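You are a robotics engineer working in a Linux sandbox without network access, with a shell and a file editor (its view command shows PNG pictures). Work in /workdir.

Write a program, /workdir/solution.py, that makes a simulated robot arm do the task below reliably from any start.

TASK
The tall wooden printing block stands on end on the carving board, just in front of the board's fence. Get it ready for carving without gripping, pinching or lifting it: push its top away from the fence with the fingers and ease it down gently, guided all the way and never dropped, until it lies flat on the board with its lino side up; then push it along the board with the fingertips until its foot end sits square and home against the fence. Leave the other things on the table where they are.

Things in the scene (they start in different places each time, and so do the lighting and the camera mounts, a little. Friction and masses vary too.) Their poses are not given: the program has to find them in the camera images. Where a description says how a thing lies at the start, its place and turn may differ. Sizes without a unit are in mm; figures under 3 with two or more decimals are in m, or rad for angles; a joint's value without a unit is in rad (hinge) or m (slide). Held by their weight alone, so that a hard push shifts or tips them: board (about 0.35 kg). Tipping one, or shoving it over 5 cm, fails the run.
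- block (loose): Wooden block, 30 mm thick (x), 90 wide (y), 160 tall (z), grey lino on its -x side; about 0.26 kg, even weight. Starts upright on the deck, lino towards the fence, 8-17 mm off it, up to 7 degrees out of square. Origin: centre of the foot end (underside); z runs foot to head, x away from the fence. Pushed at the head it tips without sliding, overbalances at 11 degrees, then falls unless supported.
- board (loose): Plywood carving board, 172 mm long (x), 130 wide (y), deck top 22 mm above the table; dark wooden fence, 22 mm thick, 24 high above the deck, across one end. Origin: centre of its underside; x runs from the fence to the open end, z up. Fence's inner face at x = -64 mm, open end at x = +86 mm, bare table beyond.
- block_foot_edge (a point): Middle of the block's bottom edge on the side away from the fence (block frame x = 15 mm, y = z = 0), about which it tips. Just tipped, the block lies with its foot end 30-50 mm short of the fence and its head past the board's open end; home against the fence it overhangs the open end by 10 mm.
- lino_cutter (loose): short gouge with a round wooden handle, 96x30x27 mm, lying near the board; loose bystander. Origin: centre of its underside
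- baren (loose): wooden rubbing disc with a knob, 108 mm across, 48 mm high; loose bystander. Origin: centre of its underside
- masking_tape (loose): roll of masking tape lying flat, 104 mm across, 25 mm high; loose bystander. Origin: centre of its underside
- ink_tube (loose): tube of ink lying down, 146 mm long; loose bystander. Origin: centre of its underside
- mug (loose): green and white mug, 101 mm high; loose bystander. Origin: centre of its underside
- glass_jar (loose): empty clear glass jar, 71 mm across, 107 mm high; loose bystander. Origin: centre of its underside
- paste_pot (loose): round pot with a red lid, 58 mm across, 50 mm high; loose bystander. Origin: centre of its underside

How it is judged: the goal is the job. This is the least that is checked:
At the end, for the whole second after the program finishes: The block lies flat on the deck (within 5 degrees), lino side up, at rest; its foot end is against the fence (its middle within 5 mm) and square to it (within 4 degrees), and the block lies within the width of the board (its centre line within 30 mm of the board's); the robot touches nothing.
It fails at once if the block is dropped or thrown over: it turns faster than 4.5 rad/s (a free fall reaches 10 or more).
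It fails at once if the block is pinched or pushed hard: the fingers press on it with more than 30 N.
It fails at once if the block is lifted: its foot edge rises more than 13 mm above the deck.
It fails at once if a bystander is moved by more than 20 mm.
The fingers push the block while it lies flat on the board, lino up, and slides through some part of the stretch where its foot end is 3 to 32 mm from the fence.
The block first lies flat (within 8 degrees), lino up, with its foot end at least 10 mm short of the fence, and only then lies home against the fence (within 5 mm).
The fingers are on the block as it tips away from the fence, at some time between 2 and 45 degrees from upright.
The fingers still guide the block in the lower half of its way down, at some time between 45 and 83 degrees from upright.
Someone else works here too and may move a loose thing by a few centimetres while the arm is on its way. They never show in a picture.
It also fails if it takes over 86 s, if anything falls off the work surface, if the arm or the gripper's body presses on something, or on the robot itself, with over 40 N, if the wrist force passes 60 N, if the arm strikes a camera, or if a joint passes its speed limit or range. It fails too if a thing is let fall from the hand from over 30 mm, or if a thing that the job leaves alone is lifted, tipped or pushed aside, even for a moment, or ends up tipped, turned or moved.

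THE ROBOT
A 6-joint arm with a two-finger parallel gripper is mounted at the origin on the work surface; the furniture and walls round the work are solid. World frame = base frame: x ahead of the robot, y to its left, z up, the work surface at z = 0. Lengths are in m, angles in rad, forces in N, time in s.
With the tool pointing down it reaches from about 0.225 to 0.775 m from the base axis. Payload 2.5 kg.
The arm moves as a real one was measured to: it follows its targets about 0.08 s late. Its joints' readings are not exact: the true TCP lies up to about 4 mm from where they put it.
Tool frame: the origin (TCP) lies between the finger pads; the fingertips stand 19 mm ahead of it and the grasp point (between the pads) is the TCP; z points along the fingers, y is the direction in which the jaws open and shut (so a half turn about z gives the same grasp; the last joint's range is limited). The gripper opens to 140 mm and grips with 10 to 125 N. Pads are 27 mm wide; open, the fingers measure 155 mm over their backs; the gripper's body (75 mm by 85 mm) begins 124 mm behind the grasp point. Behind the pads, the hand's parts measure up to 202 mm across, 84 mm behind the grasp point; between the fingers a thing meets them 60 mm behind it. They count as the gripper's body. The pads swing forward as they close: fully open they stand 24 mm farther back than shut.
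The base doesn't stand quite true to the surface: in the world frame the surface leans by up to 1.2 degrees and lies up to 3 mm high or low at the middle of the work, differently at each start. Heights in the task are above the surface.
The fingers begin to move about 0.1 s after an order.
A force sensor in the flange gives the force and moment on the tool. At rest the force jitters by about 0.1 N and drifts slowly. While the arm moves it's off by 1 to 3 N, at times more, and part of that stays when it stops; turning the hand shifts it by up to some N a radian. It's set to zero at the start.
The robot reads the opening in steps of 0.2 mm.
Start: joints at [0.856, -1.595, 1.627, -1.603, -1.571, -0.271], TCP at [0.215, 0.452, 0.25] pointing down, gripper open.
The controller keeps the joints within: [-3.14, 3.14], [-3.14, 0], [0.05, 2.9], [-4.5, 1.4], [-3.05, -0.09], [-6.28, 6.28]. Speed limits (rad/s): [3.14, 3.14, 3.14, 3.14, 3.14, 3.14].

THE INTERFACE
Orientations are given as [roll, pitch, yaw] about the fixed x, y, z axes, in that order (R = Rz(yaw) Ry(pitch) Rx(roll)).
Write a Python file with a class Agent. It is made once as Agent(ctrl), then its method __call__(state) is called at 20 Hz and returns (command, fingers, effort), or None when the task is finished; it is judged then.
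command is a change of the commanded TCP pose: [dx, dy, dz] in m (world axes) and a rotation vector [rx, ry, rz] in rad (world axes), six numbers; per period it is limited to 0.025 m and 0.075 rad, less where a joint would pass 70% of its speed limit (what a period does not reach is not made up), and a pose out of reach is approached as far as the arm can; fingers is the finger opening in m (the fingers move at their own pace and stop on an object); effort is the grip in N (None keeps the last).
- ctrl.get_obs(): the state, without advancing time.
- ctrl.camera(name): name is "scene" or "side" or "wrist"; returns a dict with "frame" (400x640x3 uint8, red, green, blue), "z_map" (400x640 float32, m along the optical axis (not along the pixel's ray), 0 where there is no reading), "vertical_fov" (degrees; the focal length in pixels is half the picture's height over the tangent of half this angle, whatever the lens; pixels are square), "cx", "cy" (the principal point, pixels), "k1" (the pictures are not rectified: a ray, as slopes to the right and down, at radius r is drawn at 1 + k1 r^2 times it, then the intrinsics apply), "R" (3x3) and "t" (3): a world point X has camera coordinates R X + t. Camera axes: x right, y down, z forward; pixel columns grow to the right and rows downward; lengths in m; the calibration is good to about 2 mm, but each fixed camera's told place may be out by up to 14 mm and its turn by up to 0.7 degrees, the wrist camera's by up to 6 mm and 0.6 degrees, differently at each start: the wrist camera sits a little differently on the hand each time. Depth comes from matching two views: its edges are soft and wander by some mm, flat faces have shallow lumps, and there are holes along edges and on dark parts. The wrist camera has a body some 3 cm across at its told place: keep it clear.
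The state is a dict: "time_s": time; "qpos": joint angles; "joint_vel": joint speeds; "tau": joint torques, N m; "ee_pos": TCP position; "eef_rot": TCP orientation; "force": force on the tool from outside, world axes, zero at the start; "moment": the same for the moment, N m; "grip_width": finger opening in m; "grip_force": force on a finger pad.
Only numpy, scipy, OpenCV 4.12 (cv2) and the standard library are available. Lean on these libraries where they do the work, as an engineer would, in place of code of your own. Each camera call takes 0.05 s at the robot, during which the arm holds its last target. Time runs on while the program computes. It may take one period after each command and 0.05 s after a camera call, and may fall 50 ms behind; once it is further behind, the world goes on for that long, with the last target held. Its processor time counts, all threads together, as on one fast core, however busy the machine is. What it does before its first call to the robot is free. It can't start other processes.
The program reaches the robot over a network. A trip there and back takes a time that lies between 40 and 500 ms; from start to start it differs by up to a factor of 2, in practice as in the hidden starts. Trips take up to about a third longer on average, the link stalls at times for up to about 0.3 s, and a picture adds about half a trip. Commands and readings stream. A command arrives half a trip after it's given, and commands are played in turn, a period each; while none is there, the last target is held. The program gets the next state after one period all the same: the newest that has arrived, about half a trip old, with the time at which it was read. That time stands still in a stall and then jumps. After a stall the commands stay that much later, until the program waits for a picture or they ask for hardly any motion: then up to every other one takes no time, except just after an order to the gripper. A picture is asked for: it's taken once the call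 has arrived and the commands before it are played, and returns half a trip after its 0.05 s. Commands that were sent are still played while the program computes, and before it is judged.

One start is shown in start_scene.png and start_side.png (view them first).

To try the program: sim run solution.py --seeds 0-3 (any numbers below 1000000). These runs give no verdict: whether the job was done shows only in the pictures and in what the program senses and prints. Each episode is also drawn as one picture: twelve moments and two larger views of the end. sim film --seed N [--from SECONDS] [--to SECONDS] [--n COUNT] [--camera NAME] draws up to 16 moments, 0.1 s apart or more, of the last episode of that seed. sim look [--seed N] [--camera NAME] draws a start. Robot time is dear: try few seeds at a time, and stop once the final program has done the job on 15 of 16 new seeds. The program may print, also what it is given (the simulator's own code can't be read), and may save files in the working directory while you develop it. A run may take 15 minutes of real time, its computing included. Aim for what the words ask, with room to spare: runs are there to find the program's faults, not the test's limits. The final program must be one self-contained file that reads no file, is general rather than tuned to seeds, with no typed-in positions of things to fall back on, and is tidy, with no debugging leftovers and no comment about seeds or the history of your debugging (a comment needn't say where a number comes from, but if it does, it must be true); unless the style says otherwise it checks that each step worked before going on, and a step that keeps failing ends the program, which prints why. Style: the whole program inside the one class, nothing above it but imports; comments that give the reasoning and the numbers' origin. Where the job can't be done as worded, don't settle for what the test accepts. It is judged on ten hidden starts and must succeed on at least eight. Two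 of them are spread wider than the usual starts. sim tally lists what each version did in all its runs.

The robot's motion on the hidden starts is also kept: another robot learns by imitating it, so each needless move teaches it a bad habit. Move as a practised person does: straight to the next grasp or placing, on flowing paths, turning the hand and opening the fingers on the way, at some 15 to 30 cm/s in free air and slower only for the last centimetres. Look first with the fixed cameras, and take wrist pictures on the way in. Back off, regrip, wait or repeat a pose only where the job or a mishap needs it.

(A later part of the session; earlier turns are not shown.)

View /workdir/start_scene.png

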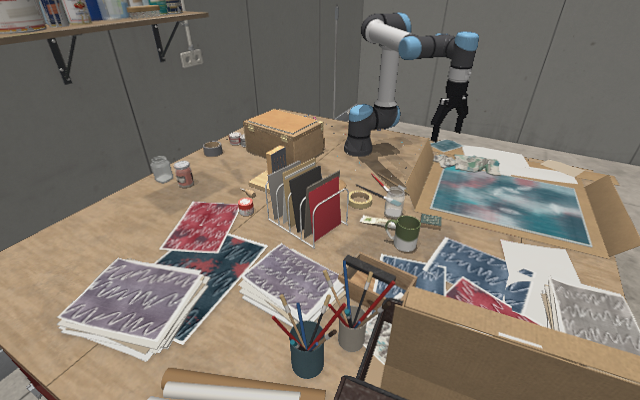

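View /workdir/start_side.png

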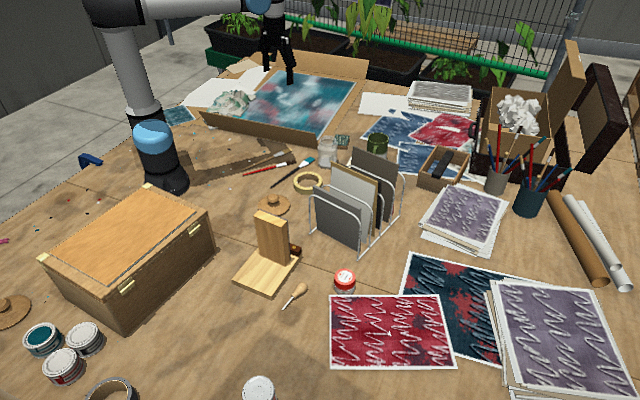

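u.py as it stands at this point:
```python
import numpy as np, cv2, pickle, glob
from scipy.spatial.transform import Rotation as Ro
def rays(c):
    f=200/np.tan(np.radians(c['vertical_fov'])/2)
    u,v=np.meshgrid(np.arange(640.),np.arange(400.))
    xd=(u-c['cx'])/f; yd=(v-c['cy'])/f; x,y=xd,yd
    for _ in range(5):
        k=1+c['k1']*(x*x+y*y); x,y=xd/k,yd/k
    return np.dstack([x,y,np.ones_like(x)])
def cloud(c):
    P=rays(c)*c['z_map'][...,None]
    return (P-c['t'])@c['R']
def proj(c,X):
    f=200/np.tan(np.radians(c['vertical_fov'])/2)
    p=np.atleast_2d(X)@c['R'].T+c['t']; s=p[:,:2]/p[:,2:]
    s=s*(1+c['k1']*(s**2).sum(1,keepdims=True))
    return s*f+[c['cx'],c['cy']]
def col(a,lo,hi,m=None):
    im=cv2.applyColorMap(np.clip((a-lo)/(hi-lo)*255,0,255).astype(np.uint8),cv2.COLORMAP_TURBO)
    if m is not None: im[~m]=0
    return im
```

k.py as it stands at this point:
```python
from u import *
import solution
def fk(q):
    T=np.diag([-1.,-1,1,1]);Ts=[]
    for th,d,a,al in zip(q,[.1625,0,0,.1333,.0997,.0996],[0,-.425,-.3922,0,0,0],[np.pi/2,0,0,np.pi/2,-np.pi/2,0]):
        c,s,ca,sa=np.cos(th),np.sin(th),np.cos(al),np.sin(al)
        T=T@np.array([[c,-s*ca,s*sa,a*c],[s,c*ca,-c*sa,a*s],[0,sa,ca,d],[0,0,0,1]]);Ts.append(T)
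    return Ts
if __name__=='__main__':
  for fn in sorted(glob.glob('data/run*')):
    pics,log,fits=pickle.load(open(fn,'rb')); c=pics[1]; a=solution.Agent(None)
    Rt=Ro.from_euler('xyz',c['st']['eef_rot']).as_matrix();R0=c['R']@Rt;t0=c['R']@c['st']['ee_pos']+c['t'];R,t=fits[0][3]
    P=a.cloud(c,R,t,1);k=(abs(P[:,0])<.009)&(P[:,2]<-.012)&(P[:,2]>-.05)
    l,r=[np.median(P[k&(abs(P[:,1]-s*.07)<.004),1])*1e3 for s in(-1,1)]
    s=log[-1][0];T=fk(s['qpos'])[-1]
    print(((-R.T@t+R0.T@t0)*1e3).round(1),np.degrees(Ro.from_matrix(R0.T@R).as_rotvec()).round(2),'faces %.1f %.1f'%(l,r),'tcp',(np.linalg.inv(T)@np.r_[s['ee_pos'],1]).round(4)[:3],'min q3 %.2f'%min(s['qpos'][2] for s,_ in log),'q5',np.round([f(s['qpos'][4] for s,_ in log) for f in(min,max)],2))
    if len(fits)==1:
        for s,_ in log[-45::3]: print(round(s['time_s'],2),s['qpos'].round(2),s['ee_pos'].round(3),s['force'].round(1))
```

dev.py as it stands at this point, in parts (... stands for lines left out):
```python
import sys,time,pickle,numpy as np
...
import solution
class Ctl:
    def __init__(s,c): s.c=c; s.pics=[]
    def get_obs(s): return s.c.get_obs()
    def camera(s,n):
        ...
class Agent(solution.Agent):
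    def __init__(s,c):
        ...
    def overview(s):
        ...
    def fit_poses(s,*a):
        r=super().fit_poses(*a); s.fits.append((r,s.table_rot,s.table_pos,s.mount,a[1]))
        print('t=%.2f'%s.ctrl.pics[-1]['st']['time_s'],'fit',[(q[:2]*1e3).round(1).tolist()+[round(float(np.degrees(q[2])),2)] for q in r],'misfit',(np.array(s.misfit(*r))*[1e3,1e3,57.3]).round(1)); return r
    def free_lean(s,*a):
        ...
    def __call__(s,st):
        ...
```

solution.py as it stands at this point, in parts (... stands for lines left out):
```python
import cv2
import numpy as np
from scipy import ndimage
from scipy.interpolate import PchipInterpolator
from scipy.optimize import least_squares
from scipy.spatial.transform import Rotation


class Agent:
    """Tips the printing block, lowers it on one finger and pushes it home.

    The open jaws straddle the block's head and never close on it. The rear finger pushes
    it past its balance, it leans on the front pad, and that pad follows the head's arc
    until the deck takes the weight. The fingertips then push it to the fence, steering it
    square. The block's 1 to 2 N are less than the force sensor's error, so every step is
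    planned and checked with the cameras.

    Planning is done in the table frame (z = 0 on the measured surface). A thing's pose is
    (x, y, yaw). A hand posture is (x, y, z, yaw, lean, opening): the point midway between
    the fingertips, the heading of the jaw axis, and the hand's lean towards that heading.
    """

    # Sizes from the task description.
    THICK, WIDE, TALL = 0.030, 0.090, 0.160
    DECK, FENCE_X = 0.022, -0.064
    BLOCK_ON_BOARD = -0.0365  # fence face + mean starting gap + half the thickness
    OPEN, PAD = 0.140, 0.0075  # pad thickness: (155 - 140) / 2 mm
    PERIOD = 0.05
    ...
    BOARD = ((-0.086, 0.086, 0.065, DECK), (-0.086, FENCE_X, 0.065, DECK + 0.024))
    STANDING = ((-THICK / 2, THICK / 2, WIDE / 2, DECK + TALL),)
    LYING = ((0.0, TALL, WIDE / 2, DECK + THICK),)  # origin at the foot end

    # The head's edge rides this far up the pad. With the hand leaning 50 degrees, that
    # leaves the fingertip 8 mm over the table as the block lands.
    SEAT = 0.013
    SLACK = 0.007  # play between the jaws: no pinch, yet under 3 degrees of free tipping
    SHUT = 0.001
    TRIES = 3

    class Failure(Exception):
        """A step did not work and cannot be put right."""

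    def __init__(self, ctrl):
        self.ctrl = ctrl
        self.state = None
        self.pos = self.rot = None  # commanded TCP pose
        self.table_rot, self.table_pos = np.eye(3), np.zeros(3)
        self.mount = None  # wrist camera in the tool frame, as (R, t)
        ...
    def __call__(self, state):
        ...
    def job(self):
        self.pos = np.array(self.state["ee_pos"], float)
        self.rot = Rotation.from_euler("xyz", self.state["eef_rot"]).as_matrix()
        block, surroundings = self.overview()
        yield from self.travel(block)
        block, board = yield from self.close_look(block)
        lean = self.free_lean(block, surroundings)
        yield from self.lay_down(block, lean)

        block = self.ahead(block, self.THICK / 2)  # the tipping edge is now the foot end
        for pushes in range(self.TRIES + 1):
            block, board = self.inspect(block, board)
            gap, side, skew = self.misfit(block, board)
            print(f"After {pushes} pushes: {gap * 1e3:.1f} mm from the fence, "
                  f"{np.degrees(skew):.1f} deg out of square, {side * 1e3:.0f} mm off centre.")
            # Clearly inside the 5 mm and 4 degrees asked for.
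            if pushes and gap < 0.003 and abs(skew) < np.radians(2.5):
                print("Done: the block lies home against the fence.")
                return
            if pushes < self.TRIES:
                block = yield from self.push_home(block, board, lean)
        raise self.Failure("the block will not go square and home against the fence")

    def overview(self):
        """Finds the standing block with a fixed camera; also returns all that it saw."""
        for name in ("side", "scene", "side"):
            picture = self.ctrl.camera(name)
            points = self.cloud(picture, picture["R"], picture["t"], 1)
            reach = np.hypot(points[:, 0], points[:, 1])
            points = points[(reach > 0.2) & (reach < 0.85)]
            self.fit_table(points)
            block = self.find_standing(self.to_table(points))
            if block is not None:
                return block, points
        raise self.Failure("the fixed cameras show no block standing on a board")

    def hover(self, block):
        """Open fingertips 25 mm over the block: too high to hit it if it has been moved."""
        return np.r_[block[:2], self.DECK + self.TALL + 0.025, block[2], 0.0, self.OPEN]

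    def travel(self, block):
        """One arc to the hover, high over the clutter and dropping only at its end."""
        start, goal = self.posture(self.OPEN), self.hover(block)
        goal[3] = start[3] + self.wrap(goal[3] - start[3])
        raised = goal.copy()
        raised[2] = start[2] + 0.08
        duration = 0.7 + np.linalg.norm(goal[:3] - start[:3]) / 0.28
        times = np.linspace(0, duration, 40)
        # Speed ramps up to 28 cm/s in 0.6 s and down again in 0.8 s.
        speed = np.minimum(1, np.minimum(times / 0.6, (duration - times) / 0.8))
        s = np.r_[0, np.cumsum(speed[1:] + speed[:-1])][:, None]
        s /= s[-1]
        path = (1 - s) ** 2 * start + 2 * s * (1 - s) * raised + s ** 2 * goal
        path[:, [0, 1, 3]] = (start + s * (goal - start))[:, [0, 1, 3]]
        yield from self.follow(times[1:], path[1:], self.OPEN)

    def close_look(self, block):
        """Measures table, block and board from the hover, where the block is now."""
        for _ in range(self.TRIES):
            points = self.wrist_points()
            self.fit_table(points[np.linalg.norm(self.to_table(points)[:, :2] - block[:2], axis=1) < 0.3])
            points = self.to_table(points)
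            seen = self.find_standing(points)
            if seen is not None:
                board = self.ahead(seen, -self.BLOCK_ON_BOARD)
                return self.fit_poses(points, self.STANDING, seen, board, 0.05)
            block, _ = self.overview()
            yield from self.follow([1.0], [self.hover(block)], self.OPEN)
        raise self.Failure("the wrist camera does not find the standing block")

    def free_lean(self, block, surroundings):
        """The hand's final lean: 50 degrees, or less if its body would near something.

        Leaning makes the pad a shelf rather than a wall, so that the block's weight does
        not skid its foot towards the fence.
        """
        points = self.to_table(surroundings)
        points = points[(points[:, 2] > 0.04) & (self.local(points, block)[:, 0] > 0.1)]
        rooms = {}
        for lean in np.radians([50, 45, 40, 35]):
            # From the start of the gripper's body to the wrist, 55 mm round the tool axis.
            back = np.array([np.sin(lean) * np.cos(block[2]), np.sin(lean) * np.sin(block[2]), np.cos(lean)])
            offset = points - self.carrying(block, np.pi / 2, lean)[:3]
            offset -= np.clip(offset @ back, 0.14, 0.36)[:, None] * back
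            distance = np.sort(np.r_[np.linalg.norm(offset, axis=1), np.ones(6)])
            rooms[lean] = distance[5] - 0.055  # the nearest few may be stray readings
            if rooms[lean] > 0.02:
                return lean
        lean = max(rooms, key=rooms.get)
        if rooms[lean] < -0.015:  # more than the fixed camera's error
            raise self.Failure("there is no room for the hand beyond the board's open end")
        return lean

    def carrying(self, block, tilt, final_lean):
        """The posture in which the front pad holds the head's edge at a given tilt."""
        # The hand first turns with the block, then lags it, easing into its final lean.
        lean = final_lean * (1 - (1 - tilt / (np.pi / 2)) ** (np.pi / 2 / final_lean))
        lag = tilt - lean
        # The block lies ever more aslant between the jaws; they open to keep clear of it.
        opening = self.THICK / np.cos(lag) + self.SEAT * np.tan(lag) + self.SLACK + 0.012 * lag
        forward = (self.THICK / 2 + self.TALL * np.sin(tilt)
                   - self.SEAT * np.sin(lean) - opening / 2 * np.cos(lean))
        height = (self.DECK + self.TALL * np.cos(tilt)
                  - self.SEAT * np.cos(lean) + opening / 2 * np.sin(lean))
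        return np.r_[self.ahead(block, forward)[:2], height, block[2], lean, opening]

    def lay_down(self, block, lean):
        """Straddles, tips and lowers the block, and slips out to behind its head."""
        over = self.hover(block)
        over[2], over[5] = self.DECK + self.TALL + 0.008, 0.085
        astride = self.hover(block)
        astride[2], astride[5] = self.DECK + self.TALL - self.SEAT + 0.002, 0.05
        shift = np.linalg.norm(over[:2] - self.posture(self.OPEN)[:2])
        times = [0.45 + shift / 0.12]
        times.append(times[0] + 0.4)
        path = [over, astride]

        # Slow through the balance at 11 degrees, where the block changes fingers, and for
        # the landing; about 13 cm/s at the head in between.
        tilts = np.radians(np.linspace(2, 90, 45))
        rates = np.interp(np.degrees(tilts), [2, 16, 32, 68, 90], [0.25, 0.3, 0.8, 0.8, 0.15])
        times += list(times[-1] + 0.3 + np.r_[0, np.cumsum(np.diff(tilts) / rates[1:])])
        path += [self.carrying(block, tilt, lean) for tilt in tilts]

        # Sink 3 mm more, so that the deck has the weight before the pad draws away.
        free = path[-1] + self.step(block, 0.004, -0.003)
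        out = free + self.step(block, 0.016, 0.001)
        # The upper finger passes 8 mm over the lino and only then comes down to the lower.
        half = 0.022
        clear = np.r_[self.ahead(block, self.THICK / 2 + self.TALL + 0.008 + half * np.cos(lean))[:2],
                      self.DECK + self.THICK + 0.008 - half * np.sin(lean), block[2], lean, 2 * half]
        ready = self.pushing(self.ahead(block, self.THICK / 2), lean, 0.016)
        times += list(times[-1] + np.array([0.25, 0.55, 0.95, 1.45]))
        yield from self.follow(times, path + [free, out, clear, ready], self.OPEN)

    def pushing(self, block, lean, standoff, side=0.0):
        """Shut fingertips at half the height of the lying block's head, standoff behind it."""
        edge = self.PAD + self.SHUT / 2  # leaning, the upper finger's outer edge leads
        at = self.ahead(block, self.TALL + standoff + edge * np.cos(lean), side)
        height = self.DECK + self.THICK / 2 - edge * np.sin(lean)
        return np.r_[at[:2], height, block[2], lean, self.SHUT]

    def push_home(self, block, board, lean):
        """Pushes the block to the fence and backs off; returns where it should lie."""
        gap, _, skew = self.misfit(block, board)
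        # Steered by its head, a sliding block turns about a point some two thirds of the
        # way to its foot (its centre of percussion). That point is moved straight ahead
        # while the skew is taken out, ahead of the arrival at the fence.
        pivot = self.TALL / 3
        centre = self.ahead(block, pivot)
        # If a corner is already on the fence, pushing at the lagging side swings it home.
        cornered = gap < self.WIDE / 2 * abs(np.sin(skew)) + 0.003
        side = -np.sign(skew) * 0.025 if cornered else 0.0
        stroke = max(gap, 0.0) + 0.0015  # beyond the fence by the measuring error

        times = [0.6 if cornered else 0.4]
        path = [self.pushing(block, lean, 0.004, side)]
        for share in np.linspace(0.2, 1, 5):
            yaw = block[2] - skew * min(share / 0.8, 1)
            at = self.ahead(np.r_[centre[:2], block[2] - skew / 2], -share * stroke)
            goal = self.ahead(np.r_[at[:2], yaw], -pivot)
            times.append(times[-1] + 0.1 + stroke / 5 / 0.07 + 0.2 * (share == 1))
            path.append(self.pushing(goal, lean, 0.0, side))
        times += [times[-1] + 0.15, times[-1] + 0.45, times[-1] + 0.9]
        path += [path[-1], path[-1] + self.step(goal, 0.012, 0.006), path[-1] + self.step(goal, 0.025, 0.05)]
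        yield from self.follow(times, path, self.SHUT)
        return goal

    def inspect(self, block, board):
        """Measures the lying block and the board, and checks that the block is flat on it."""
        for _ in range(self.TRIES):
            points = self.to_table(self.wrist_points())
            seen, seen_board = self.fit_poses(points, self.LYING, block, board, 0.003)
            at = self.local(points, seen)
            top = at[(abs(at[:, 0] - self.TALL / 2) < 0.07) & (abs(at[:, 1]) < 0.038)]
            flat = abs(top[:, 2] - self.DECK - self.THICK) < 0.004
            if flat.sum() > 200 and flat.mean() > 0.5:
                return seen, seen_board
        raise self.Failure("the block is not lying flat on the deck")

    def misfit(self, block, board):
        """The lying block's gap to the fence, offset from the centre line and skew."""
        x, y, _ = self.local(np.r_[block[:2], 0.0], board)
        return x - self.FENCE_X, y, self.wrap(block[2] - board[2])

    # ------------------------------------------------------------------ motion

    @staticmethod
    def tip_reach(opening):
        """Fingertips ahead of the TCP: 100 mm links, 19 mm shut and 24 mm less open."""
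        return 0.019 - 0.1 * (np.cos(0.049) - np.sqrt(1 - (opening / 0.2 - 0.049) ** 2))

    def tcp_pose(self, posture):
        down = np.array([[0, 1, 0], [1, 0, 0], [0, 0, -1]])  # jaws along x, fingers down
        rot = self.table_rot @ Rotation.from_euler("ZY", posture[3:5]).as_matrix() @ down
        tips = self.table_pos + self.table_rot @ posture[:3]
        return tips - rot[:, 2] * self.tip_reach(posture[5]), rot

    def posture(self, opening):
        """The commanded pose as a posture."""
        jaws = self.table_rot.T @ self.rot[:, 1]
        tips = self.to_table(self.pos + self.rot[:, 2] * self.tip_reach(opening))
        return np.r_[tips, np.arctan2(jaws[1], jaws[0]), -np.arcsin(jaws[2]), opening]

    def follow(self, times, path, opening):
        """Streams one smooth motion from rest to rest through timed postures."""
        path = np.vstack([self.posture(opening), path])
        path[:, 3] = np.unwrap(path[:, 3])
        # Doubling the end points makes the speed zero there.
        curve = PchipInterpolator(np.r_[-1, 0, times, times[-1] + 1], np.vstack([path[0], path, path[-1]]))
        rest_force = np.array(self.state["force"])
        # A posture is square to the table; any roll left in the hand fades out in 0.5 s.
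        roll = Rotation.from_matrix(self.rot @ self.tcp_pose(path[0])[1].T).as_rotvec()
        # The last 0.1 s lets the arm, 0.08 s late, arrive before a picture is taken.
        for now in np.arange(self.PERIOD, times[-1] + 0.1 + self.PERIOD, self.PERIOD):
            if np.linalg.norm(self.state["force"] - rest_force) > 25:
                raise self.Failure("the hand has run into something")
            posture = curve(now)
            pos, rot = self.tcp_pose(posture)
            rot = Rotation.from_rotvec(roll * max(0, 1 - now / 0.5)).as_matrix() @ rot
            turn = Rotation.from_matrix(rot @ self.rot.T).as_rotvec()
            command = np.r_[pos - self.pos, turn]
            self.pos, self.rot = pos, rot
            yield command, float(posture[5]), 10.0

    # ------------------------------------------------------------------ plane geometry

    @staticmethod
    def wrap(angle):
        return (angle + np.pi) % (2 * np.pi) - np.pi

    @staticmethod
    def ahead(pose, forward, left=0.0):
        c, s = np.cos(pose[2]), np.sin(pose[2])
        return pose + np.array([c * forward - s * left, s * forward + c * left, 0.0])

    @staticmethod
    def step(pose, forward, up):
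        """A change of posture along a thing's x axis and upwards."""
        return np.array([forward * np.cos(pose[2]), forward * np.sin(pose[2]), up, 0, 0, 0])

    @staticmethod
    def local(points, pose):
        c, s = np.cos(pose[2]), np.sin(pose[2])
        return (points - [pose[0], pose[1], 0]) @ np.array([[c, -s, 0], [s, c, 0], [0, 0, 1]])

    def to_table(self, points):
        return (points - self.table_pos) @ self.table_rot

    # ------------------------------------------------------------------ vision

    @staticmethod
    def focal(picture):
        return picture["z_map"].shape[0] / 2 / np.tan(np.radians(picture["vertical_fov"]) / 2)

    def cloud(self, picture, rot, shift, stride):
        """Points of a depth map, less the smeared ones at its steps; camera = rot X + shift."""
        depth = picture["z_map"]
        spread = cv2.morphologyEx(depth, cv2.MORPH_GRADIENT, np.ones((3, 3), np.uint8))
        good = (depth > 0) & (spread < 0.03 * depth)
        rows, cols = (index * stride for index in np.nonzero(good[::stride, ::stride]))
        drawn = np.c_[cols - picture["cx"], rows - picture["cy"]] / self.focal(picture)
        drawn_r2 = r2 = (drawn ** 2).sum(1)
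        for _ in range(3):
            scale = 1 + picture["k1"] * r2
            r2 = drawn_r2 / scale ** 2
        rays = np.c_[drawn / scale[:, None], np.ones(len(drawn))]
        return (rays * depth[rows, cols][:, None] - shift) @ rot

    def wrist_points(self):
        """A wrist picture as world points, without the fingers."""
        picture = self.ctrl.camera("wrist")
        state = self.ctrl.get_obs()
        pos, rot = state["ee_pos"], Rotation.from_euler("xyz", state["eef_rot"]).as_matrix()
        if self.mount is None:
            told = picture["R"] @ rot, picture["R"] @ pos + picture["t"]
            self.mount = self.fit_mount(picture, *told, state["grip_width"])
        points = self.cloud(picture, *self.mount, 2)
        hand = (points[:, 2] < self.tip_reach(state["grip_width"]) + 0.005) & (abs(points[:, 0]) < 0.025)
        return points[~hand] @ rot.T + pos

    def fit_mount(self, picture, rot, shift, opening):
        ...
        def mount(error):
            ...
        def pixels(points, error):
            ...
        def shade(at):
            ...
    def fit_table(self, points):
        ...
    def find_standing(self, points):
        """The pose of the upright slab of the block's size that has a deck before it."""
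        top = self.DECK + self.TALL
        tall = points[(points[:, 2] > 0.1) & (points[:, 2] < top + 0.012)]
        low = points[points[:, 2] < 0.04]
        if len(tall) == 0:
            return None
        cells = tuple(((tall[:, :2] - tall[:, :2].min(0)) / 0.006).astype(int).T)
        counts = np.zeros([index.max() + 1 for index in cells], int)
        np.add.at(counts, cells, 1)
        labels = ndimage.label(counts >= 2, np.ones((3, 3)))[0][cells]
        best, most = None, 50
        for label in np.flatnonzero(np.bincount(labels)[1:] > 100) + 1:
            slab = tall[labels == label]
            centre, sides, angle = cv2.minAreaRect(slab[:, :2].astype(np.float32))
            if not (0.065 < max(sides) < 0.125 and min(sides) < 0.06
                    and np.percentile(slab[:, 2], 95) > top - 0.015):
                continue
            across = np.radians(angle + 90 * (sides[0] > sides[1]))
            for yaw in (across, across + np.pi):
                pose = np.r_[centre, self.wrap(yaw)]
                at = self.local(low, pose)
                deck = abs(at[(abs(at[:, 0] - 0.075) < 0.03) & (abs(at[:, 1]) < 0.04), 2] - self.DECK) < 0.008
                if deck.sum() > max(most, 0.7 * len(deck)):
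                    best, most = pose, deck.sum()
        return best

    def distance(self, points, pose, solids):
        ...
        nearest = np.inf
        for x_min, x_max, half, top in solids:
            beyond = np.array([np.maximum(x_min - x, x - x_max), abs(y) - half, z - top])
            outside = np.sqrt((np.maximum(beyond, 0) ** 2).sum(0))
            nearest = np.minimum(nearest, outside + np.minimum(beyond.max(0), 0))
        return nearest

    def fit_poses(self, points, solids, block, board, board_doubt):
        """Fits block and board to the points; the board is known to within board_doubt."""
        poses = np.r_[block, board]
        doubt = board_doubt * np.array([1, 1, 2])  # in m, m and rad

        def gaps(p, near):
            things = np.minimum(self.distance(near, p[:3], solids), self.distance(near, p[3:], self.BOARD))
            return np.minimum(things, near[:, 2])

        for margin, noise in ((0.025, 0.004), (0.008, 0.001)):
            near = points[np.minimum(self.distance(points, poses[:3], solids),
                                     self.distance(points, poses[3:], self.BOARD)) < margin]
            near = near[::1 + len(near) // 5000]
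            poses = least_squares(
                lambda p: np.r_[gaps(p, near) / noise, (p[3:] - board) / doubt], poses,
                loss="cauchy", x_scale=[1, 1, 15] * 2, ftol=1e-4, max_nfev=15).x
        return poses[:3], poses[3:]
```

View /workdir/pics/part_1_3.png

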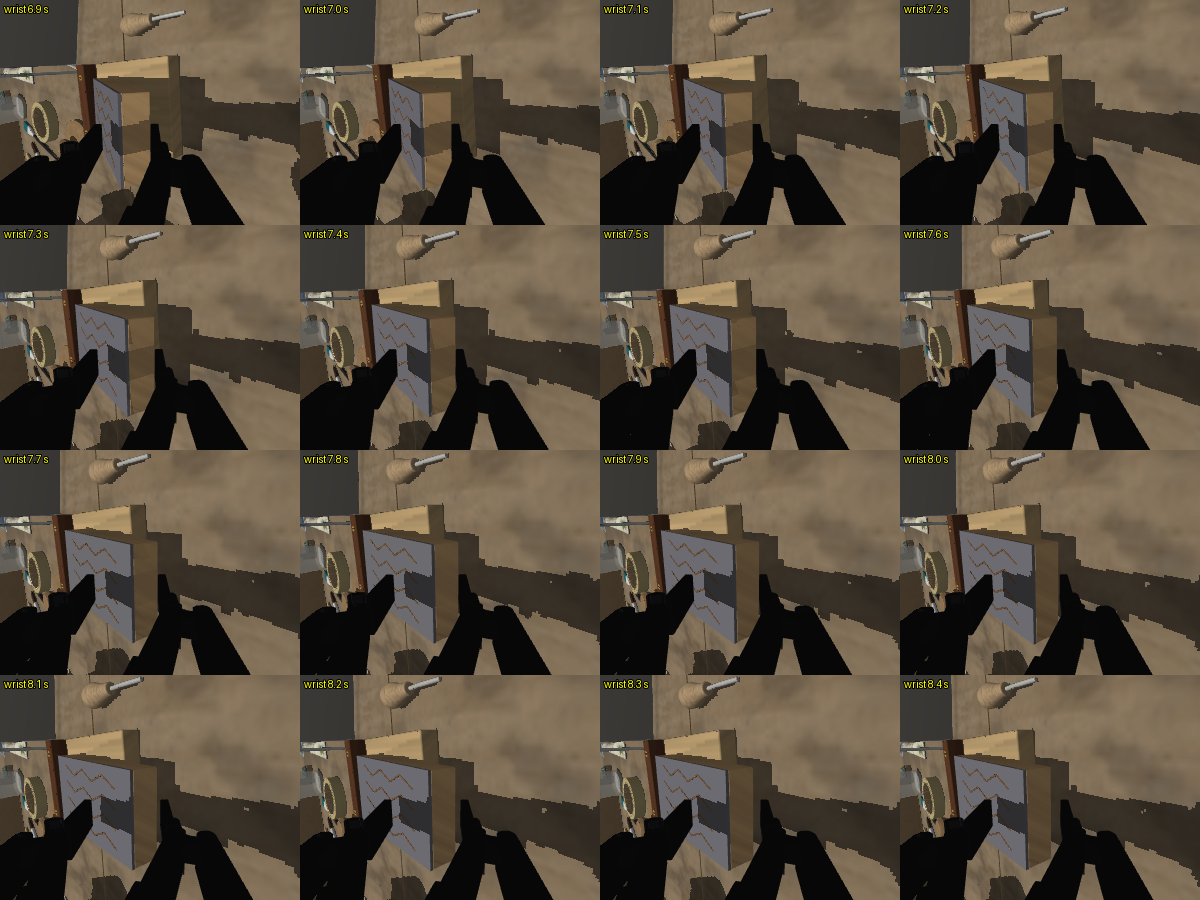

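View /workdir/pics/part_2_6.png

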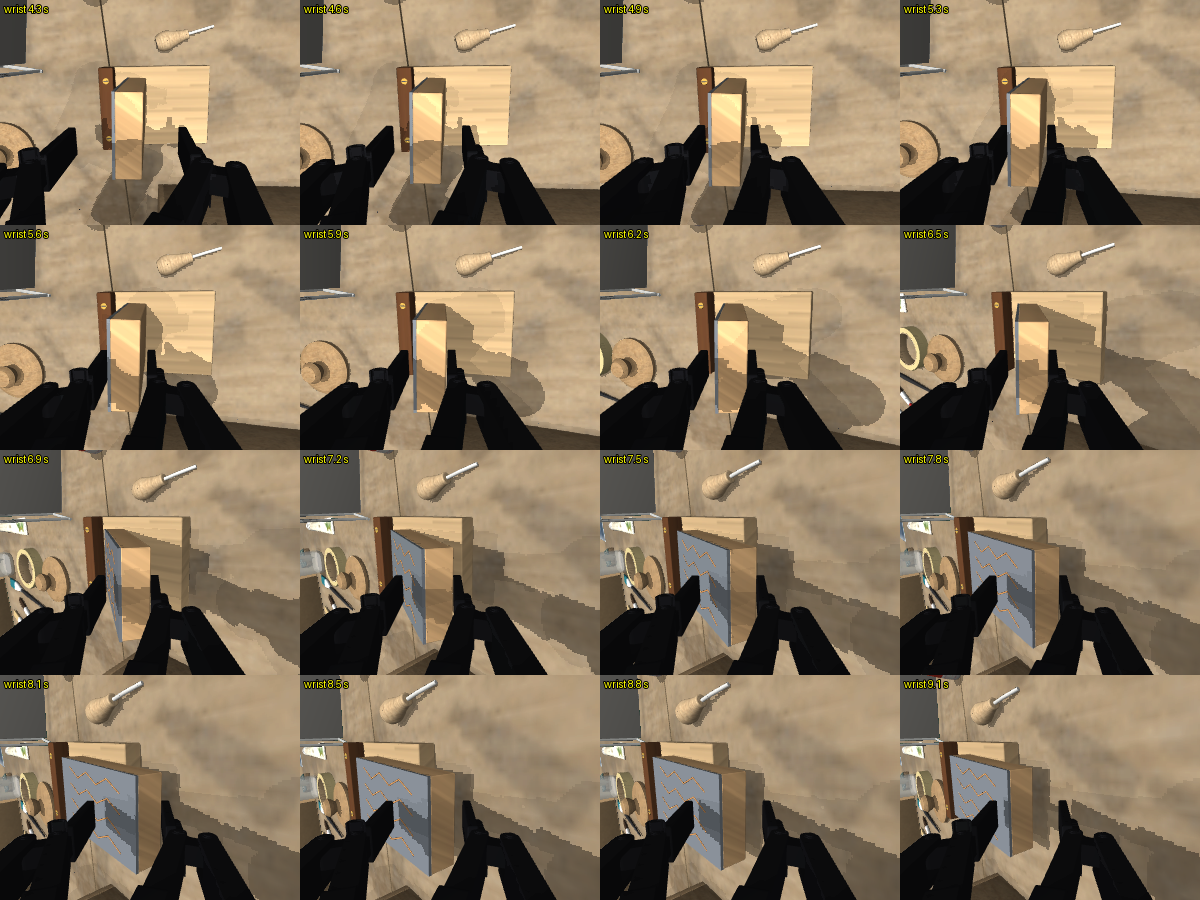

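```bash
cd /workdir; cat > gt.py <<'E'
from u import *
import solution,sys
from scipy import ndimage as ni
A=solution.Agent
def edge_yaw(c,k,TR,Tp,pose,x0,y0,x1,y1,z):
    g=cv2.GaussianBlur(c['frame'].astype(np.float32),(0,0),.7); best=None
    p0=A.ahead(pose,x0,y0)[:2];p1=A.ahead(pose,x1,y1)[:2];d=p1-p0;L=np.linalg.norm(d);d/=L;n=np.array([-d[1],d[0]]);s=np.linspace(-L/2,L/2,60)
    o=np.arange(-.007,.007,.0001)
    P=(p0+p1)/2+s[:,None,None]*d+o[None,:,None]*n
    px=proj(k,np.c_[P.reshape(-1,2),np.full(P.size//2,z)]@TR.T+Tp)
    I=np.stack([ni.map_coordinates(g[...,i],[px[:,1],px[:,0]],order=1).reshape(60,-1) for i in range(3)],-1)
    G=np.sqrt(np.linalg.norm(I[:,10:]-I[:,:-10],axis=2))
    for a in np.arange(-3,3.01,.05):
        sh=np.radians(a)*s/.0001; sc=ni.map_coordinates(G,[np.repeat(np.arange(60)[:,None],60,1),sh[:,None]+np.arange(35,95)],order=1,mode='nearest').mean(0).max()
        if best is None or sc>best[0]: best=(sc,a)
    return best[1]
if __name__=='__main__':
 for fn in sorted(glob.glob('data/run*'))[-int(sys.argv[1]):]:
    pics,log,fits=pickle.load(open(fn,'rb')); print(fn)
    for i,(c,(r,TR,Tp,mt,sol)) in enumerate(zip([p for p in pics if p['name']=='wrist'],fits)):
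        Rt=Ro.from_euler('xyz',c['st']['eef_rot']).as_matrix(); R=mt[0]@Rt.T; k=dict(c,R=R,t=mt[1]-R@c['st']['ee_pos'])
        b=edge_yaw(c,k,TR,Tp,r[1],-.06,.065,.083,.065,.0235 if i else .022)
        e=edge_yaw(c,k,TR,Tp,r[1],.086,-.04,.086,.06,.022) if i==0 else np.nan
        bl=edge_yaw(c,k,TR,Tp,r[0],0.005,.045,.155,.045,.053) if i else edge_yaw(c,k,TR,Tp,r[0],-.015,-.04,-.015,.04,.182)
        y=np.degrees([r[0][2],r[1][2]])
        print('  board fit %.2f edge %.2f end %.2f | block fit %.2f edge %.2f | skew fit %.1f edge %.1f'%(y[1],y[1]+b,y[1]+e,y[0],y[0]+bl,y[0]-y[1],y[0]+bl-y[1]-b))
E
python3 gt.py 8
```

```text
data/run_1799216207528.pkl
  board fit -106.11 edge -106.51 end -106.41 | block fit -113.38 edge -112.53 | skew fit -7.3 edge -6.0
  board fit -105.57 edge -105.92 end nan | block fit -112.53 edge -112.68 | skew fit -7.0 edge -6.8
  board fit -105.86 edge -105.86 end nan | block fit -105.75 edge -105.10 | skew fit 0.1 edge 0.8
data/run_1799216214637.pkl
  board fit -72.49 edge -72.24 end -71.84 | block fit -71.98 edge -73.28 | skew fit 0.5 edge -1.0
  board fit -72.12 edge -70.72 end nan | block fit -73.72 edge -72.67 | skew fit -1.6 edge -2.0
  board fit -72.11 edge -71.76 end nan | block fit -71.98 edge -71.13 | skew fit 0.1 edge 0.6
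data/run_1799216349759.pkl
  board fit -98.60 edge -98.80 end -99.20 | block fit -103.13 edge -105.08 | skew fit -4.5 edge -6.3
  board fit -98.43 edge -98.23 end nan | block fit -104.77 edge -104.17 | skew fit -6.3 edge -5.9
  board fit -97.79 edge -98.04 end nan | block fit -98.80 edge -98.25 | skew fit -1.0 edge -0.2
data/run_1799216351707.pkl
  board fit -94.90 edge -95.25 end -95.20 | block fit -95.58 edge -97.58 | skew fit -0.7 edge -2.3
  board fit -93.62 edge -94.47 end nan | block fit -97.16 edge -96.61 | skew fit -3.5 edge -2.1
  board fit -94.90 edge -94.50 end nan | block fit -93.69 edge -93.44 | skew fit 1.2 edge 1.1
data/run_1799216352366.pkl
  board fit -107.18 edge -106.93 end -106.98 | block fit -111.76 edge -111.41 | skew fit -4.6 edge -4.5
  board fit -105.39 edge -106.04 end nan | block fit -111.26 edge -111.06 | skew fit -5.9 edge -5.0
  board fit -105.30 edge -105.95 end nan | block fit -104.93 edge -104.73 | skew fit 0.4 edge 1.2
data/run_1799216353076.pkl
  board fit -86.76 edge -87.46 end -86.96 | block fit -91.19 edge -91.44 | skew fit -4.4 edge -4.0
  board fit -84.53 edge -86.08 end nan | block fit -91.64 edge -91.04 | skew fit -7.1 edge -5.0
  board fit -86.63 edge -85.88 end nan | block fit -83.90 edge -84.05 | skew fit 2.7 edge 1.8
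  board fit -86.53 edge -89.13 end nan | block fit -85.84 edge -85.89 | skew fit 0.7 edge 3.2
data/run_1799216376269.pkl
  board fit -72.46 edge -74.76 end -74.46 | block fit -71.53 edge -71.53 | skew fit 0.9 edge 3.2
data/run_1799216389748.pkl
  board fit -78.35 edge -78.50 end -78.05 | block fit -79.68 edge -80.18 | skew fit -1.3 edge -1.7
  board fit -77.63 edge -78.03 end nan | block fit -80.46 edge -79.71 | skew fit -2.8 edge -1.7
  board fit -77.67 edge -77.92 end nan | block fit -77.74 edge -77.39 | skew fit -0.1 edge 0.5
```

```bash
cd /workdir; cat > var.py <<'E'
from gt import *
import time
src=open('solution.py').read()
D=[]
for fn in sorted(glob.glob('data/run*')):
    pics,log,fits=pickle.load(open(fn,'rb'))
    for i,(c,(r,TR,Tp,mt,sol)) in enumerate(zip([p for p in pics if p['name']=='wrist'],fits)):
        if i>2: continue
        Rt=Ro.from_euler('xyz',c['st']['eef_rot']).as_matrix(); R=mt[0]@Rt.T; k=dict(c,R=R,t=mt[1]-R@c['st']['ee_pos'])
        b=edge_yaw(c,k,TR,Tp,r[1],-.06,.065,.083,.065,.0235 if i else .022)
        bl=edge_yaw(c,k,TR,Tp,r[0],0.005,.045,.155,.045,.053) if i else edge_yaw(c,k,TR,Tp,r[0],-.015,-.04,-.015,.04,.182)
        D.append((i,c,r,TR,Tp,mt,sol,np.degrees([r[0][2],r[1][2]])+[bl,b]))
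V={'base':[],'tol':[('ftol=1e-4, max_nfev=15','ftol=1e-6, max_nfev=40')],'nofilter':[('0.03 * depth','0.9 * depth')],
'nofilter+tol':[('0.03 * depth','0.9 * depth'),('ftol=1e-4, max_nfev=15','ftol=1e-6, max_nfev=40')],
'dense+tol':[('*self.mount, 2','*self.mount, 1'),('// 5000','// 20000'),('ftol=1e-4, max_nfev=15','ftol=1e-6, max_nfev=40')],
'noise2+tol':[('(0.008, 0.001)','(0.008, 0.002)'),('ftol=1e-4, max_nfev=15','ftol=1e-6, max_nfev=40')],
'all+noise2':[('(0.008, 0.001)','(0.008, 0.002)'),('// 5000','// 20000'),('ftol=1e-4, max_nfev=15','ftol=1e-5, max_nfev=40')],
}
for name,reps in V.items():
    s=src
    for a,b in reps: assert a in s; s=s.replace(a,b)
    ns={};exec(s,ns);E={0:[],1:[],2:[]};t=time.process_time();rng=np.random.default_rng(1);pc=[]
    for i,c,r,TR,Tp,mt,sol,gt in D:
        class C:
            camera=lambda s,n:c
            get_obs=lambda s:c['st']
        a=ns['Agent'](C());a.mount=mt;a.table_rot=TR;a.table_pos=Tp;P=a.to_table(a.wrist_points())
        q=a.fit_poses(P,sol,r[0]+rng.normal(size=3)*[.003,.003,.03],r[1]+rng.normal(size=3)*[.003,.003,.02],.05 if i==0 else .003)
        E[i].append(np.degrees([q[0][2],q[1][2]])-gt)
        if i==0:
            T=P[(abs(P[:,2]-.182)<.008)&(a.distance(P,q[0],sol)<.006)];v=np.linalg.eigh(np.cov(T[:,:2].T))[1][:,0];pc.append((np.degrees(np.arctan2(v[1],v[0]))-gt[0]+90)%180-90)
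    print(name,'t %.3f'%((time.process_time()-t)/len(D)),*['| %s +- %s'%(np.mean(E[i],0).round(1),np.std(E[i],0).round(2)) for i in E],'pca',np.round(pc,1))
E
OMP_NUM_THREADS=1 python3 var.py
```

```text
base t 0.140 | [0.5 0.3] +- [0.64 0.91] | [-0.4  0.5] +- [0.26 0.88] | [-0.4 -0.1] +- [0.32 0.54] pca [-0.1 -0.3 -0.7  0.1 -0.8  0.2  0.4  0.6]
tol t 0.188 | [0.5 0.3] +- [0.64 0.95] | [-0.5  0.5] +- [0.33 0.89] | [-0.4 -0.1] +- [0.27 0.58] pca [-0.1 -0.3 -0.7  0.1 -0.8  0.2  0.4  0.6]
nofilter t 0.146 | [0.3 0.1] +- [0.51 0.55] | [-0.3  0.5] +- [0.22 0.85] | [-0.3 -0.3] +- [0.37 0.39] pca [-0.4 -0.2 -0.5  0.  -0.6 -0.1  0.3  0.6]
nofilter+tol t 0.174 | [0.3 0.1] +- [0.51 0.53] | [-0.3  0.5] +- [0.23 0.81] | [-0.3 -0.2] +- [0.36 0.21] pca [-0.4 -0.2 -0.5  0.  -0.6 -0.1  0.3  0.6]
dense+tol t 0.536 | [0.4 0.3] +- [0.45 0.73] | [-0.5  0.5] +- [0.33 0.84] | [-0.3 -0.1] +- [0.3  0.42] pca [-0.2 -0.4 -0.6  0.1 -0.7  0.2  0.4  0.6]
noise2+tol t 0.121 | [0.6 0.4] +- [0.61 0.83] | [-0.8  0.5] +- [0.32 0.94] | [-0.6 -0.1] +- [0.34 0.61] pca [-0.1 -0.3 -0.7  0.1 -0.8  0.2  0.4  0.6]
all+noise2 t 0.139 | [0.2 0.4] +- [1.02 0.78] | [-0.7  0.5] +- [0.33 0.92] | [-0.6 -0.1] +- [0.35 0.53] pca [-0.1 -0.3 -0.7  0.1 -0.8  0.2  0.4  0.6]
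```

```bash
cd /workdir; cp solution.py v1.py; python3 - <<'E'
s=open('solution.py').read()
def rep(a,b):
    global s
    assert s.count(a)==1,a
    s=s.replace(a,b)
def between(a,b,new):
    global s
    s=s[:s.index(a)]+new+s[s.index(b):]
rep("from scipy.spatial.transform","from scipy.spatial import cKDTree\nfrom scipy.spatial.transform")
rep('''(x, y, yaw). A hand posture is (x, y, z, yaw, lean, opening): the point midway between
    the fingertips, the heading of the jaw axis, and the hand's lean towards that heading.
''','''(x, y, yaw). A hand posture is (x, y, z, yaw, lean, roll, opening): the point midway
    between the fingertips, the heading of the jaw axis, the hand's lean towards that
    heading, and its sideways roll about the jaw axis, which keeps the pads in their planes.
''')
rep('''    SHUT = 0.001
''','''    SHUT = 0.001
    # The arm's own error: seen from the leaning hand, the board lay 2 to 5 mm farther
    # towards its fence end than seen from above. Unmet, that would use up the seat.
    DRIFT = 0.004
    DOWN = np.array([[0, 1, 0], [1, 0, 0], [0, 0, -1]])  # jaws along x, fingers down
''')
rep('''        lean = self.free_lean(block, surroundings)
        yield from self.lay_down(block, lean)
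''','''        attitude = self.choose_attitude(block, surroundings)
        yield from self.follow(*self.laying_path(block, attitude), self.OPEN)
''')
rep("self.push_home(block, board, lean)","self.push_home(block, board, attitude)")
between("    def overview(","    def hover(",'''    def overview(self):
        """Finds the standing block with a fixed camera; also returns what it saw around."""
        for name in ("side", "scene", "side"):
            picture = self.ctrl.camera(name)
            # Depth is smeared at its steps, which would join up things that stand apart.
            depth = picture["z_map"]
            spread = cv2.morphologyEx(depth, cv2.MORPH_GRADIENT, np.ones((3, 3), np.uint8))
            picture = dict(picture, z_map=np.where(spread < 0.03 * depth, depth, 0))
            points = self.cloud(picture, picture["R"], picture["t"], 1)
            radius = np.hypot(points[:, 0], points[:, 1])
            in_reach = points[(radius > 0.2) & (radius < 0.9)]
            self.fit_table(in_reach)
            seen = self.find_standing(self.to_table(in_reach))
            if seen is not None:
                return seen[0], points[radius < 1.1]
        raise self.Failure("the fixed cameras show no block standing on a board")

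''')
rep("block[2], 0.0, self.OPEN]","block[2], 0.0, 0.0, self.OPEN]")
rep("path[:, [0, 1, 3]] = (start + s * (goal - start))[:, [0, 1, 3]]\n","")
rep('''        raised = goal.copy()
        raised[2] = start[2] + 0.08
''','')
rep('''        path = (1 - s) ** 2 * start + 2 * s * (1 - s) * raised + s ** 2 * goal
        ''','''        path = start + s * (goal - start)
        path[:, 2:3] += 0.2 * s * (1 - s)  # 5 cm higher in the middle
''')
between("    def close_look(","    def inspect(",'''    def close_look(self, block):
        """Measures table, block and board from the hover, in case they have been moved."""
        for _ in range(self.TRIES):
            points = self.wrist_points()
            around = np.linalg.norm(self.to_table(points)[:, :2] - block[:2], axis=1) < 0.3
            self.fit_table(points[around])
            seen = self.find_standing(self.to_table(points))
            if seen is not None:
                return seen
            block, _ = self.overview()
            yield from self.follow([1.0], [self.hover(block)], self.OPEN)
        raise self.Failure("the wrist camera does not find the standing block")

    def choose_attitude(self, block, surroundings):
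        """The hand's final (lean, roll): 50 degrees and none, if reach and room allow.

        Leaning makes the pad a shelf rather than a wall, so that the block's weight does
        not skid its foot. But it also carries the wrist far out and low; rolling swings the
        wrist back into reach or away from a neighbour.
        """
        points = self.to_table(surroundings)
        # The hand is low only beyond the board, and its links stay 35 mm over the table.
        at = self.local(points, block)
        things = surroundings[(at[:, 2] > 0.035) & (at[:, 0] > 0.13) & (abs(at[:, 1]) < 0.35)]
        things = cKDTree(things, balanced_tree=False, compact_nodes=False)
        # Balls (x, y, z, radius in the tool frame) round finger links, camera, body, wrist.
        balls = np.array([[0, 0.045, -0.07, 0.025], [0, 0.045, -0.11, 0.03], [0.075, 0.023, -0.205, 0.025]]
                         + [[0, 0, z, 0.05] for z in np.arange(-0.15, -0.36, -0.03)])

        choices = [(lean, roll) for lean in (50, 45, 40, 35, 30) for roll in (0, 8, -8, 16, -16, 24)]
        best, most_room = None, -0.01  # an overlap this small may be the fixed camera's error
        for attitude in np.radians(sorted(choices, key=lambda c: 50 - c[0] + 0.7 * abs(c[1]))):
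            path = self.laying_path(block, attitude)[1]
            poses = [self.tcp_pose(posture) for posture in path[:-4:4] + path[-4:]]
            if not all(self.reachable(*pose) for pose in poses):
                continue
            centres = np.array([pos + balls[:, :3] @ rot.T for pos, rot in poses[-4:]])
            # The fifth nearest point, since the nearest few may be stray readings.
            room = (things.query(centres, k=5, distance_upper_bound=0.1)[0][..., -1] - balls[:, 3]).min()
            if room > 0.02:
                return attitude
            if room > most_room:
                best, most_room = attitude, room
        if best is None:
            raise self.Failure("the hand has no reach or no room to follow the block down")
        return best

    def carrying(self, block, tilt, attitude):
        """The posture in which the front pad holds the head's edge at a given tilt."""
        final_lean, roll = attitude
        share = tilt / (np.pi / 2)
        # The hand first turns with the block, then lags it, easing into its final lean.
        lean = final_lean * (1 - (1 - share) ** (np.pi / 2 / final_lean))
        lag = tilt - lean
        # The block lies ever more aslant between the jaws; they open to keep clear of it.
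        opening = self.THICK / np.cos(lag) + self.SEAT * np.tan(lag) + self.SLACK + 0.012 * lag
        # Rolled, one corner of the 27 mm pad dips; half of that dip is given up in seat.
        seat = self.SEAT - 0.027 / 4 * abs(np.sin(roll))
        forward = (self.THICK / 2 + self.TALL * np.sin(tilt) - self.DRIFT * share
                   - seat * np.sin(lean) - opening / 2 * np.cos(lean))
        height = self.DECK + self.TALL * np.cos(tilt) - seat * np.cos(lean) + opening / 2 * np.sin(lean)
        return np.r_[self.ahead(block, forward)[:2], height, block[2], lean, roll, opening]

    def laying_path(self, block, attitude):
        """Timed postures that straddle, tip and lower the block and end behind its head."""
        lean, roll = attitude
        top = self.DECK + self.TALL
        over = np.r_[block[:2], top + 0.008, block[2], 0.0, 0.6 * roll, 0.085]
        astride = np.r_[block[:2], top - self.SEAT + 0.002, block[2], 0.0, roll, 0.05]
        shift = np.linalg.norm(over[:2] - self.posture(self.OPEN)[:2])
        times = list(0.45 + max(shift / 0.12, abs(roll)) + np.array([0, 0.4]))
        path = [over, astride]

        # In rad/s: slow through the balance at 11 degrees, where the block changes fingers,
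        # and for the landing; 13 cm/s at the head in between.
        tilts = np.radians(np.linspace(2, 90, 45))
        rates = np.interp(np.degrees(tilts), [2, 16, 32, 68, 90], [0.25, 0.3, 0.8, 0.8, 0.15])
        times += list(times[-1] + 0.3 + np.r_[0, np.cumsum(np.diff(tilts) / rates[1:])])
        path += [self.carrying(block, tilt, attitude) for tilt in tilts]

        # Sink a little more, so that the deck has the weight before the pad draws away.
        free = path[-1] + self.step(block, 0.004, -0.002)
        out = free + self.step(block, 0.018, 0.001)
        # The upper finger passes 8 mm over the lino and only then comes down to the lower.
        half = 0.022
        past_head = self.ahead(block, self.THICK / 2 + self.TALL + 0.008 + half * np.cos(lean))
        height = self.DECK + self.THICK + 0.008 - half * np.sin(lean)
        clear = np.r_[past_head[:2], height, block[2], lean, roll, 2 * half]
        ready = self.pushing(self.ahead(block, self.THICK / 2), attitude, 0.014)
        times += list(times[-1] + np.array([0.2, 0.5, 0.9, 1.4 + abs(roll)]))
        return times, path + [free, out, clear, ready]

    def pushing(self, block, attitude, standoff, side=0.0):
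        """Shut fingertips at half the height of the lying block's head, standoff behind it."""
        lean, roll = attitude
        edge = self.PAD + self.SHUT / 2  # leaning, the upper finger's outer edge leads
        at = self.ahead(block, self.TALL + standoff + edge * np.cos(lean), side)
        height = self.DECK + self.THICK / 2 - edge * np.sin(lean)
        yaw = block[2] + np.arctan(np.tan(roll) * np.sin(lean))  # lays that edge along the head
        return np.r_[at[:2], height, yaw, lean, roll, self.SHUT]

    def push_home(self, block, board, attitude):
        """Pushes the block to the fence and backs off; returns where it should lie."""
        gap, _, skew = self.misfit(block, board)
        # Steered by its head, a sliding block turns about a point a third of its length
        # from the foot (its centre of percussion). That point is moved straight ahead while
        # the skew is taken out, in the first four fifths of the way.
        pivot = self.TALL / 3
        track = np.r_[self.ahead(block, pivot)[:2], block[2] - skew / 2]
        # If a corner is already on the fence, pushing at the lagging side swings it home.
        cornered = gap < self.WIDE / 2 * abs(np.sin(skew)) + 0.003
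        side = -np.sign(skew) * 0.025 if cornered else 0.0
        stroke = max(gap, 0.0) + 0.0015  # beyond the fence by the measuring error

        times = [0.6 if cornered else 0.35]
        path = [self.pushing(block, attitude, 0.004, side)]
        for share in (0.2, 0.4, 0.6, 0.8, 1.0):
            at = self.ahead(track, -share * stroke)
            goal = self.ahead(np.r_[at[:2], block[2] - skew * min(share / 0.8, 1)], -pivot)
            # Some 4 cm/s, and half that on to the fence.
            times.append(times[-1] + (0.1 + stroke / 5 / 0.07) * (2 if share == 1 else 1))
            path.append(self.pushing(goal, attitude, 0.0, side))
        # Let go straight back, then rise to where the camera sees the whole board.
        times += list(times[-1] + np.array([0.1, 0.4, 0.9]))
        path += [path[-1] + self.step(goal, *away) for away in ((0, 0), (0.012, 0.006), (0.025, 0.05))]
        yield from self.follow(times, path, self.SHUT)
        return goal

''')
rep("self.fit_poses(points, self.LYING, block, board, 0.003)","self.fit_poses(points, self.LYING, block, board)")
rep('''                return seen, seen_board
''','''                # The block now hides much of the board: its heading is best averaged.
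                seen_board[2] = (seen_board[2] + board[2]) / 2
                return seen, seen_board
''')
between("    def tcp_pose(","    def follow(",'''    @staticmethod
    def reachable(pos, rot):
        """Whether the elbow stays bent by 0.4 rad, well short of the arm's full stretch.

        The lengths are a UR5e's with a 225 mm tool, which match the arm's readings to 1 mm.
        """
        wrist = pos - 0.325 * rot[:, 2] - [0, 0, 0.1625]
        base = np.arctan2(wrist[1], wrist[0]) - np.arcsin(0.1333 / np.hypot(wrist[0], wrist[1]))
        shoulder_axis = np.array([-np.sin(base), np.cos(base), 0])
        link = np.cross(shoulder_axis, rot[:, 2])
        span = wrist - 0.1333 * shoulder_axis + 0.0997 * link / np.linalg.norm(link)
        return span @ span < 0.425 ** 2 + 0.3922 ** 2 + 2 * 0.425 * 0.3922 * np.cos(0.4)

    def tcp_pose(self, posture):
        rot = self.table_rot @ Rotation.from_euler("ZYX", posture[3:6]).as_matrix() @ self.DOWN
        tips = self.table_pos + self.table_rot @ posture[:3]
        return tips - rot[:, 2] * self.tip_reach(posture[6]), rot

    def posture(self, opening):
        """The commanded pose as a posture."""
        angles = Rotation.from_matrix(self.table_rot.T @ self.rot @ self.DOWN.T).as_euler("ZYX")
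        return np.r_[self.to_table(self.pos + self.rot[:, 2] * self.tip_reach(opening)), angles, opening]

''')
between("        # A posture is square","        # The last 0.1 s","")
rep("            rot = Rotation.from_rotvec(roll * max(0, 1 - now / 0.5)).as_matrix() @ rot\n","")
rep("float(posture[5]), 10.0","float(posture[6]), 10.0")
rep("up, 0, 0, 0])","up, 0, 0, 0, 0])")
between('        """Points of a depth map','        drawn = np.c_','''        """The points of a depth map, in the frame where camera coordinates = rot X + shift."""
        depth = picture["z_map"]
        rows, cols = (index * stride for index in np.nonzero(depth[::stride, ::stride] > 0))
''')
rep('"""The pose of the upright slab of the block\'s size that has a deck before it."""','"""Poses of block and board: an upright slab of the right size with a deck before it."""')
rep("tall = points[(points[:, 2] > 0.1) &","tall = points[(points[:, 2] > top - 0.035) &")
rep('''        return best

    def distance''','''        if best is None:
            return None
        return self.fit_poses(points, self.STANDING, best, self.ahead(best, -self.BLOCK_ON_BOARD))

    def distance''')
rep('''block, board, board_doubt):
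        """Fits block and board to the points; the board is known to within board_doubt."""''','''block, board):
        """Refines the poses of block and board so that the points lie on them or the table."""''')
rep("        doubt = board_doubt * np.array([1, 1, 2])  # in m, m and rad\n","")
rep("        for margin, noise in","        # First coarsely, to catch a poor guess, then at the wrist camera's depth noise.\n        for margin, noise in")
rep('''                lambda p: np.r_[gaps(p, near) / noise, (p[3:] - board) / doubt], poses,
                loss="cauchy", x_scale=[1, 1, 15] * 2, ftol=1e-4, max_nfev=15).x''','''                gaps, poses, args=(near,), loss="cauchy", f_scale=noise,
                x_scale=[1, 1, 15] * 2, ftol=1e-5, gtol=None, max_nfev=25).x''')
rep("[1:] > 100)","[1:] > 60)")
open('solution.py','w').write(s)
d=open('dev.py').read().replace('free_lean','choose_attitude').replace("r=super().fit_poses(*a); s.fits","r=super().fit_poses(*a)\n        if s.ctrl.pics[-1]['name']!='wrist': return r\n        s.fits")
open('dev.py','w').write(d)
E
cat > off3.py <<'E'
from u import *
import solution,time
from k import fk
for fn in sorted(glob.glob('data/run*')):
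    pics,log,fits=pickle.load(open(fn,'rb'))
    class C:
        def camera(s,n): s.p=pics[0] if n=='side' else pics[s.i]; return s.p
        def get_obs(s): return s.p['st']
        i=1
    a=solution.Agent(C()); t=time.process_time(); b0,S=a.overview(); t1=time.process_time()
    a.pos=pics[1]['st']['ee_pos'];a.rot=Ro.from_euler('xyz',pics[1]['st']['eef_rot']).as_matrix()
    try: next(a.close_look(b0)); print('MISS')
    except StopIteration as e: b,bd=e.value
    t2=time.process_time(); att=a.choose_attitude(b,S); t3=time.process_time()
    f=lambda x:(np.array(x)*[1e3,1e3,57.3]).round(1)
    print(f(b0-b),f(b-fits[0][0][0]),f(bd-fits[0][0][1]),np.degrees(att),np.round([t1-t,t2-t1,t3-t2],2),end=' ')
    if len(pics)>2: a.ctrl.i=2; print(f(a.misfit(*a.inspect(a.ahead(b,.015),bd))))
    else: print()
    assert all(a.reachable(s['ee_pos'],Ro.from_euler('xyz',s['eef_rot']).as_matrix())==(s['qpos'][2]>.4) for s,_ in log if abs(s['qpos'][2]-.4)>.03)
    if 'S0' not in globals(): S0=S;A0=a
a=A0
for y in(-.05,-.15,-.25):
  print('y',y)
  for yaw in(-125,-115,-105,-90,-75,-65,-55):
    o=[]
    for x in(.40,.44,.48,.52,.56,.6,.64,.68,.72):
        k=a.local(a.to_table(S0),np.r_[.55,-.19,0]);Sx=S0[np.hypot(k[:,0],k[:,1])>.1]
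        try:o.append('%2d/%3d'%tuple(np.degrees(a.choose_attitude(np.r_[x,y,np.radians(yaw)],Sx)).round()))
        except a.Failure:o.append('  --  ')
    print('%4d'%yaw,*o,sep='  ')
E
OMP_NUM_THREADS=1 python3 off3.py
```

```text
[16.7 11.4  0.2] [-0.5 -1.5  0. ] [ 0.2  1.2 -0.8] [50.  0.] [0.29 0.23 0.02] [42.2  3.  -6.7]
[ 8.2 -1.9  0.5] [-0.   0.2 -1. ] [-0.4 -0.6 -0.1] [50.  0.] [0.26 0.21 0.02] [41.1 -2.8 -0.8]
[ 3.6 -6.   0.4] [-0.1  1.4 -1.2] [-0.2  0.5 -0.5] [50.  0.] [0.23 0.26 0.02] [38.2 -4.5 -5.9]
[11.  19.  -2.2] [ 0.3  2.  -0.8] [-0.2  2.2 -0.3] [50.  0.] [0.21 0.23 0.02] [45.7  3.  -2.8]
[ 2.1 -3.8  1.1] [-0.  -0.6  0.4] [-0.3  1.  -0.3] [50.  0.] [0.2  0.23 0.02] [42.9 -3.6 -5. ]
[13.4  4.8 -1.8] [ 0.2  2.  -0. ] [-0.4  0.6 -0.1] [50.  0.] [0.21 0.22 0.02] [37.6 -4.1 -5.2]
[ 0.6 11.7 -0.7] [ 0.4 -0.7  0.1] [-0.7  0.8 -1.1] [30. 24.] [0.25 0.24 0.29] 
[  3.  -14.9   0.5] [-0.4  2.5 -0.9] [-0.6  0.4  0. ] [50.  0.] [0.26 0.22 0.02] [44.3 -3.9 -2.4]
y -0.05
-125    --      --      --    30/-16  30/  0  45/  0  50/  0  50/  0  50/  0
-115    --      --    30/-16  40/ -8  50/  0  50/  0  50/  0  50/  0  50/  0
-105    --    30/-16  45/  0  50/  0  50/  0  50/  0  50/  0  50/  0  50/  0
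 -90  50/ -8  50/  0  50/  0  50/  0  50/  0  50/  0  50/  0  50/  0  50/  8
 -75  50/  0  50/  0  50/  0  50/  0  50/  0  45/  0  35/  0  35/  8  30/ 16
 -65  50/  0  50/  0  50/  0  50/  0  40/  0  30/  0  30/  8  30/ 24    --  
 -55  50/  0  50/  0  45/  0  40/  0  30/  0  30/  8    --      --      --  
y -0.15
-125    --      --      --    30/-16  35/  0  50/  0  50/  0  50/  0  50/  0
-115    --      --    30/-16  50/ -8  50/  0  50/  0  50/  0  50/  0  50/  0
-105  30/-16  40/-16  50/  0  50/  0  50/  0  50/  0  50/  0  50/  0  50/  0
 -90  50/  0  50/  0  50/  0  50/  0  50/  0  50/  0  40/  0  40/  8  30/  8
 -75  50/  0  50/  0  50/  0  45/  0  35/  0  30/  0  30/  8  30/ 24    --  
 -65  50/  0  50/  0  40/  0  35/  0  30/  8  30/ 16    --      --      --  
 -55  50/  0  40/  0  35/  0  30/  8  30/ 24    --      --      --      --  
y -0.25
-125    --      --    30/-16  35/-16  50/ -8  50/  0  50/  0  50/  0  50/  0
-115    --    30/-16  50/-16  50/  0  50/  0  50/  0  50/  0  50/  0  50/  0
-105  30/-16  50/ -8  50/  0  50/  0  50/  0  50/  0  45/  0  40/  0  40/  8
 -90  50/  0  50/  0  50/  0  40/  0  35/  0  30/  0  30/  8  30/ 24    --  
 -75  45/  0  40/  0  30/  0  30/  8  30/ 16    --      --      --      --  
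 -65  40/  0  30/  0  30/  8  30/ 24    --      --      --      --      --  
 -55  35/  0  30/  0    --      --      --      --      --      --      --
```

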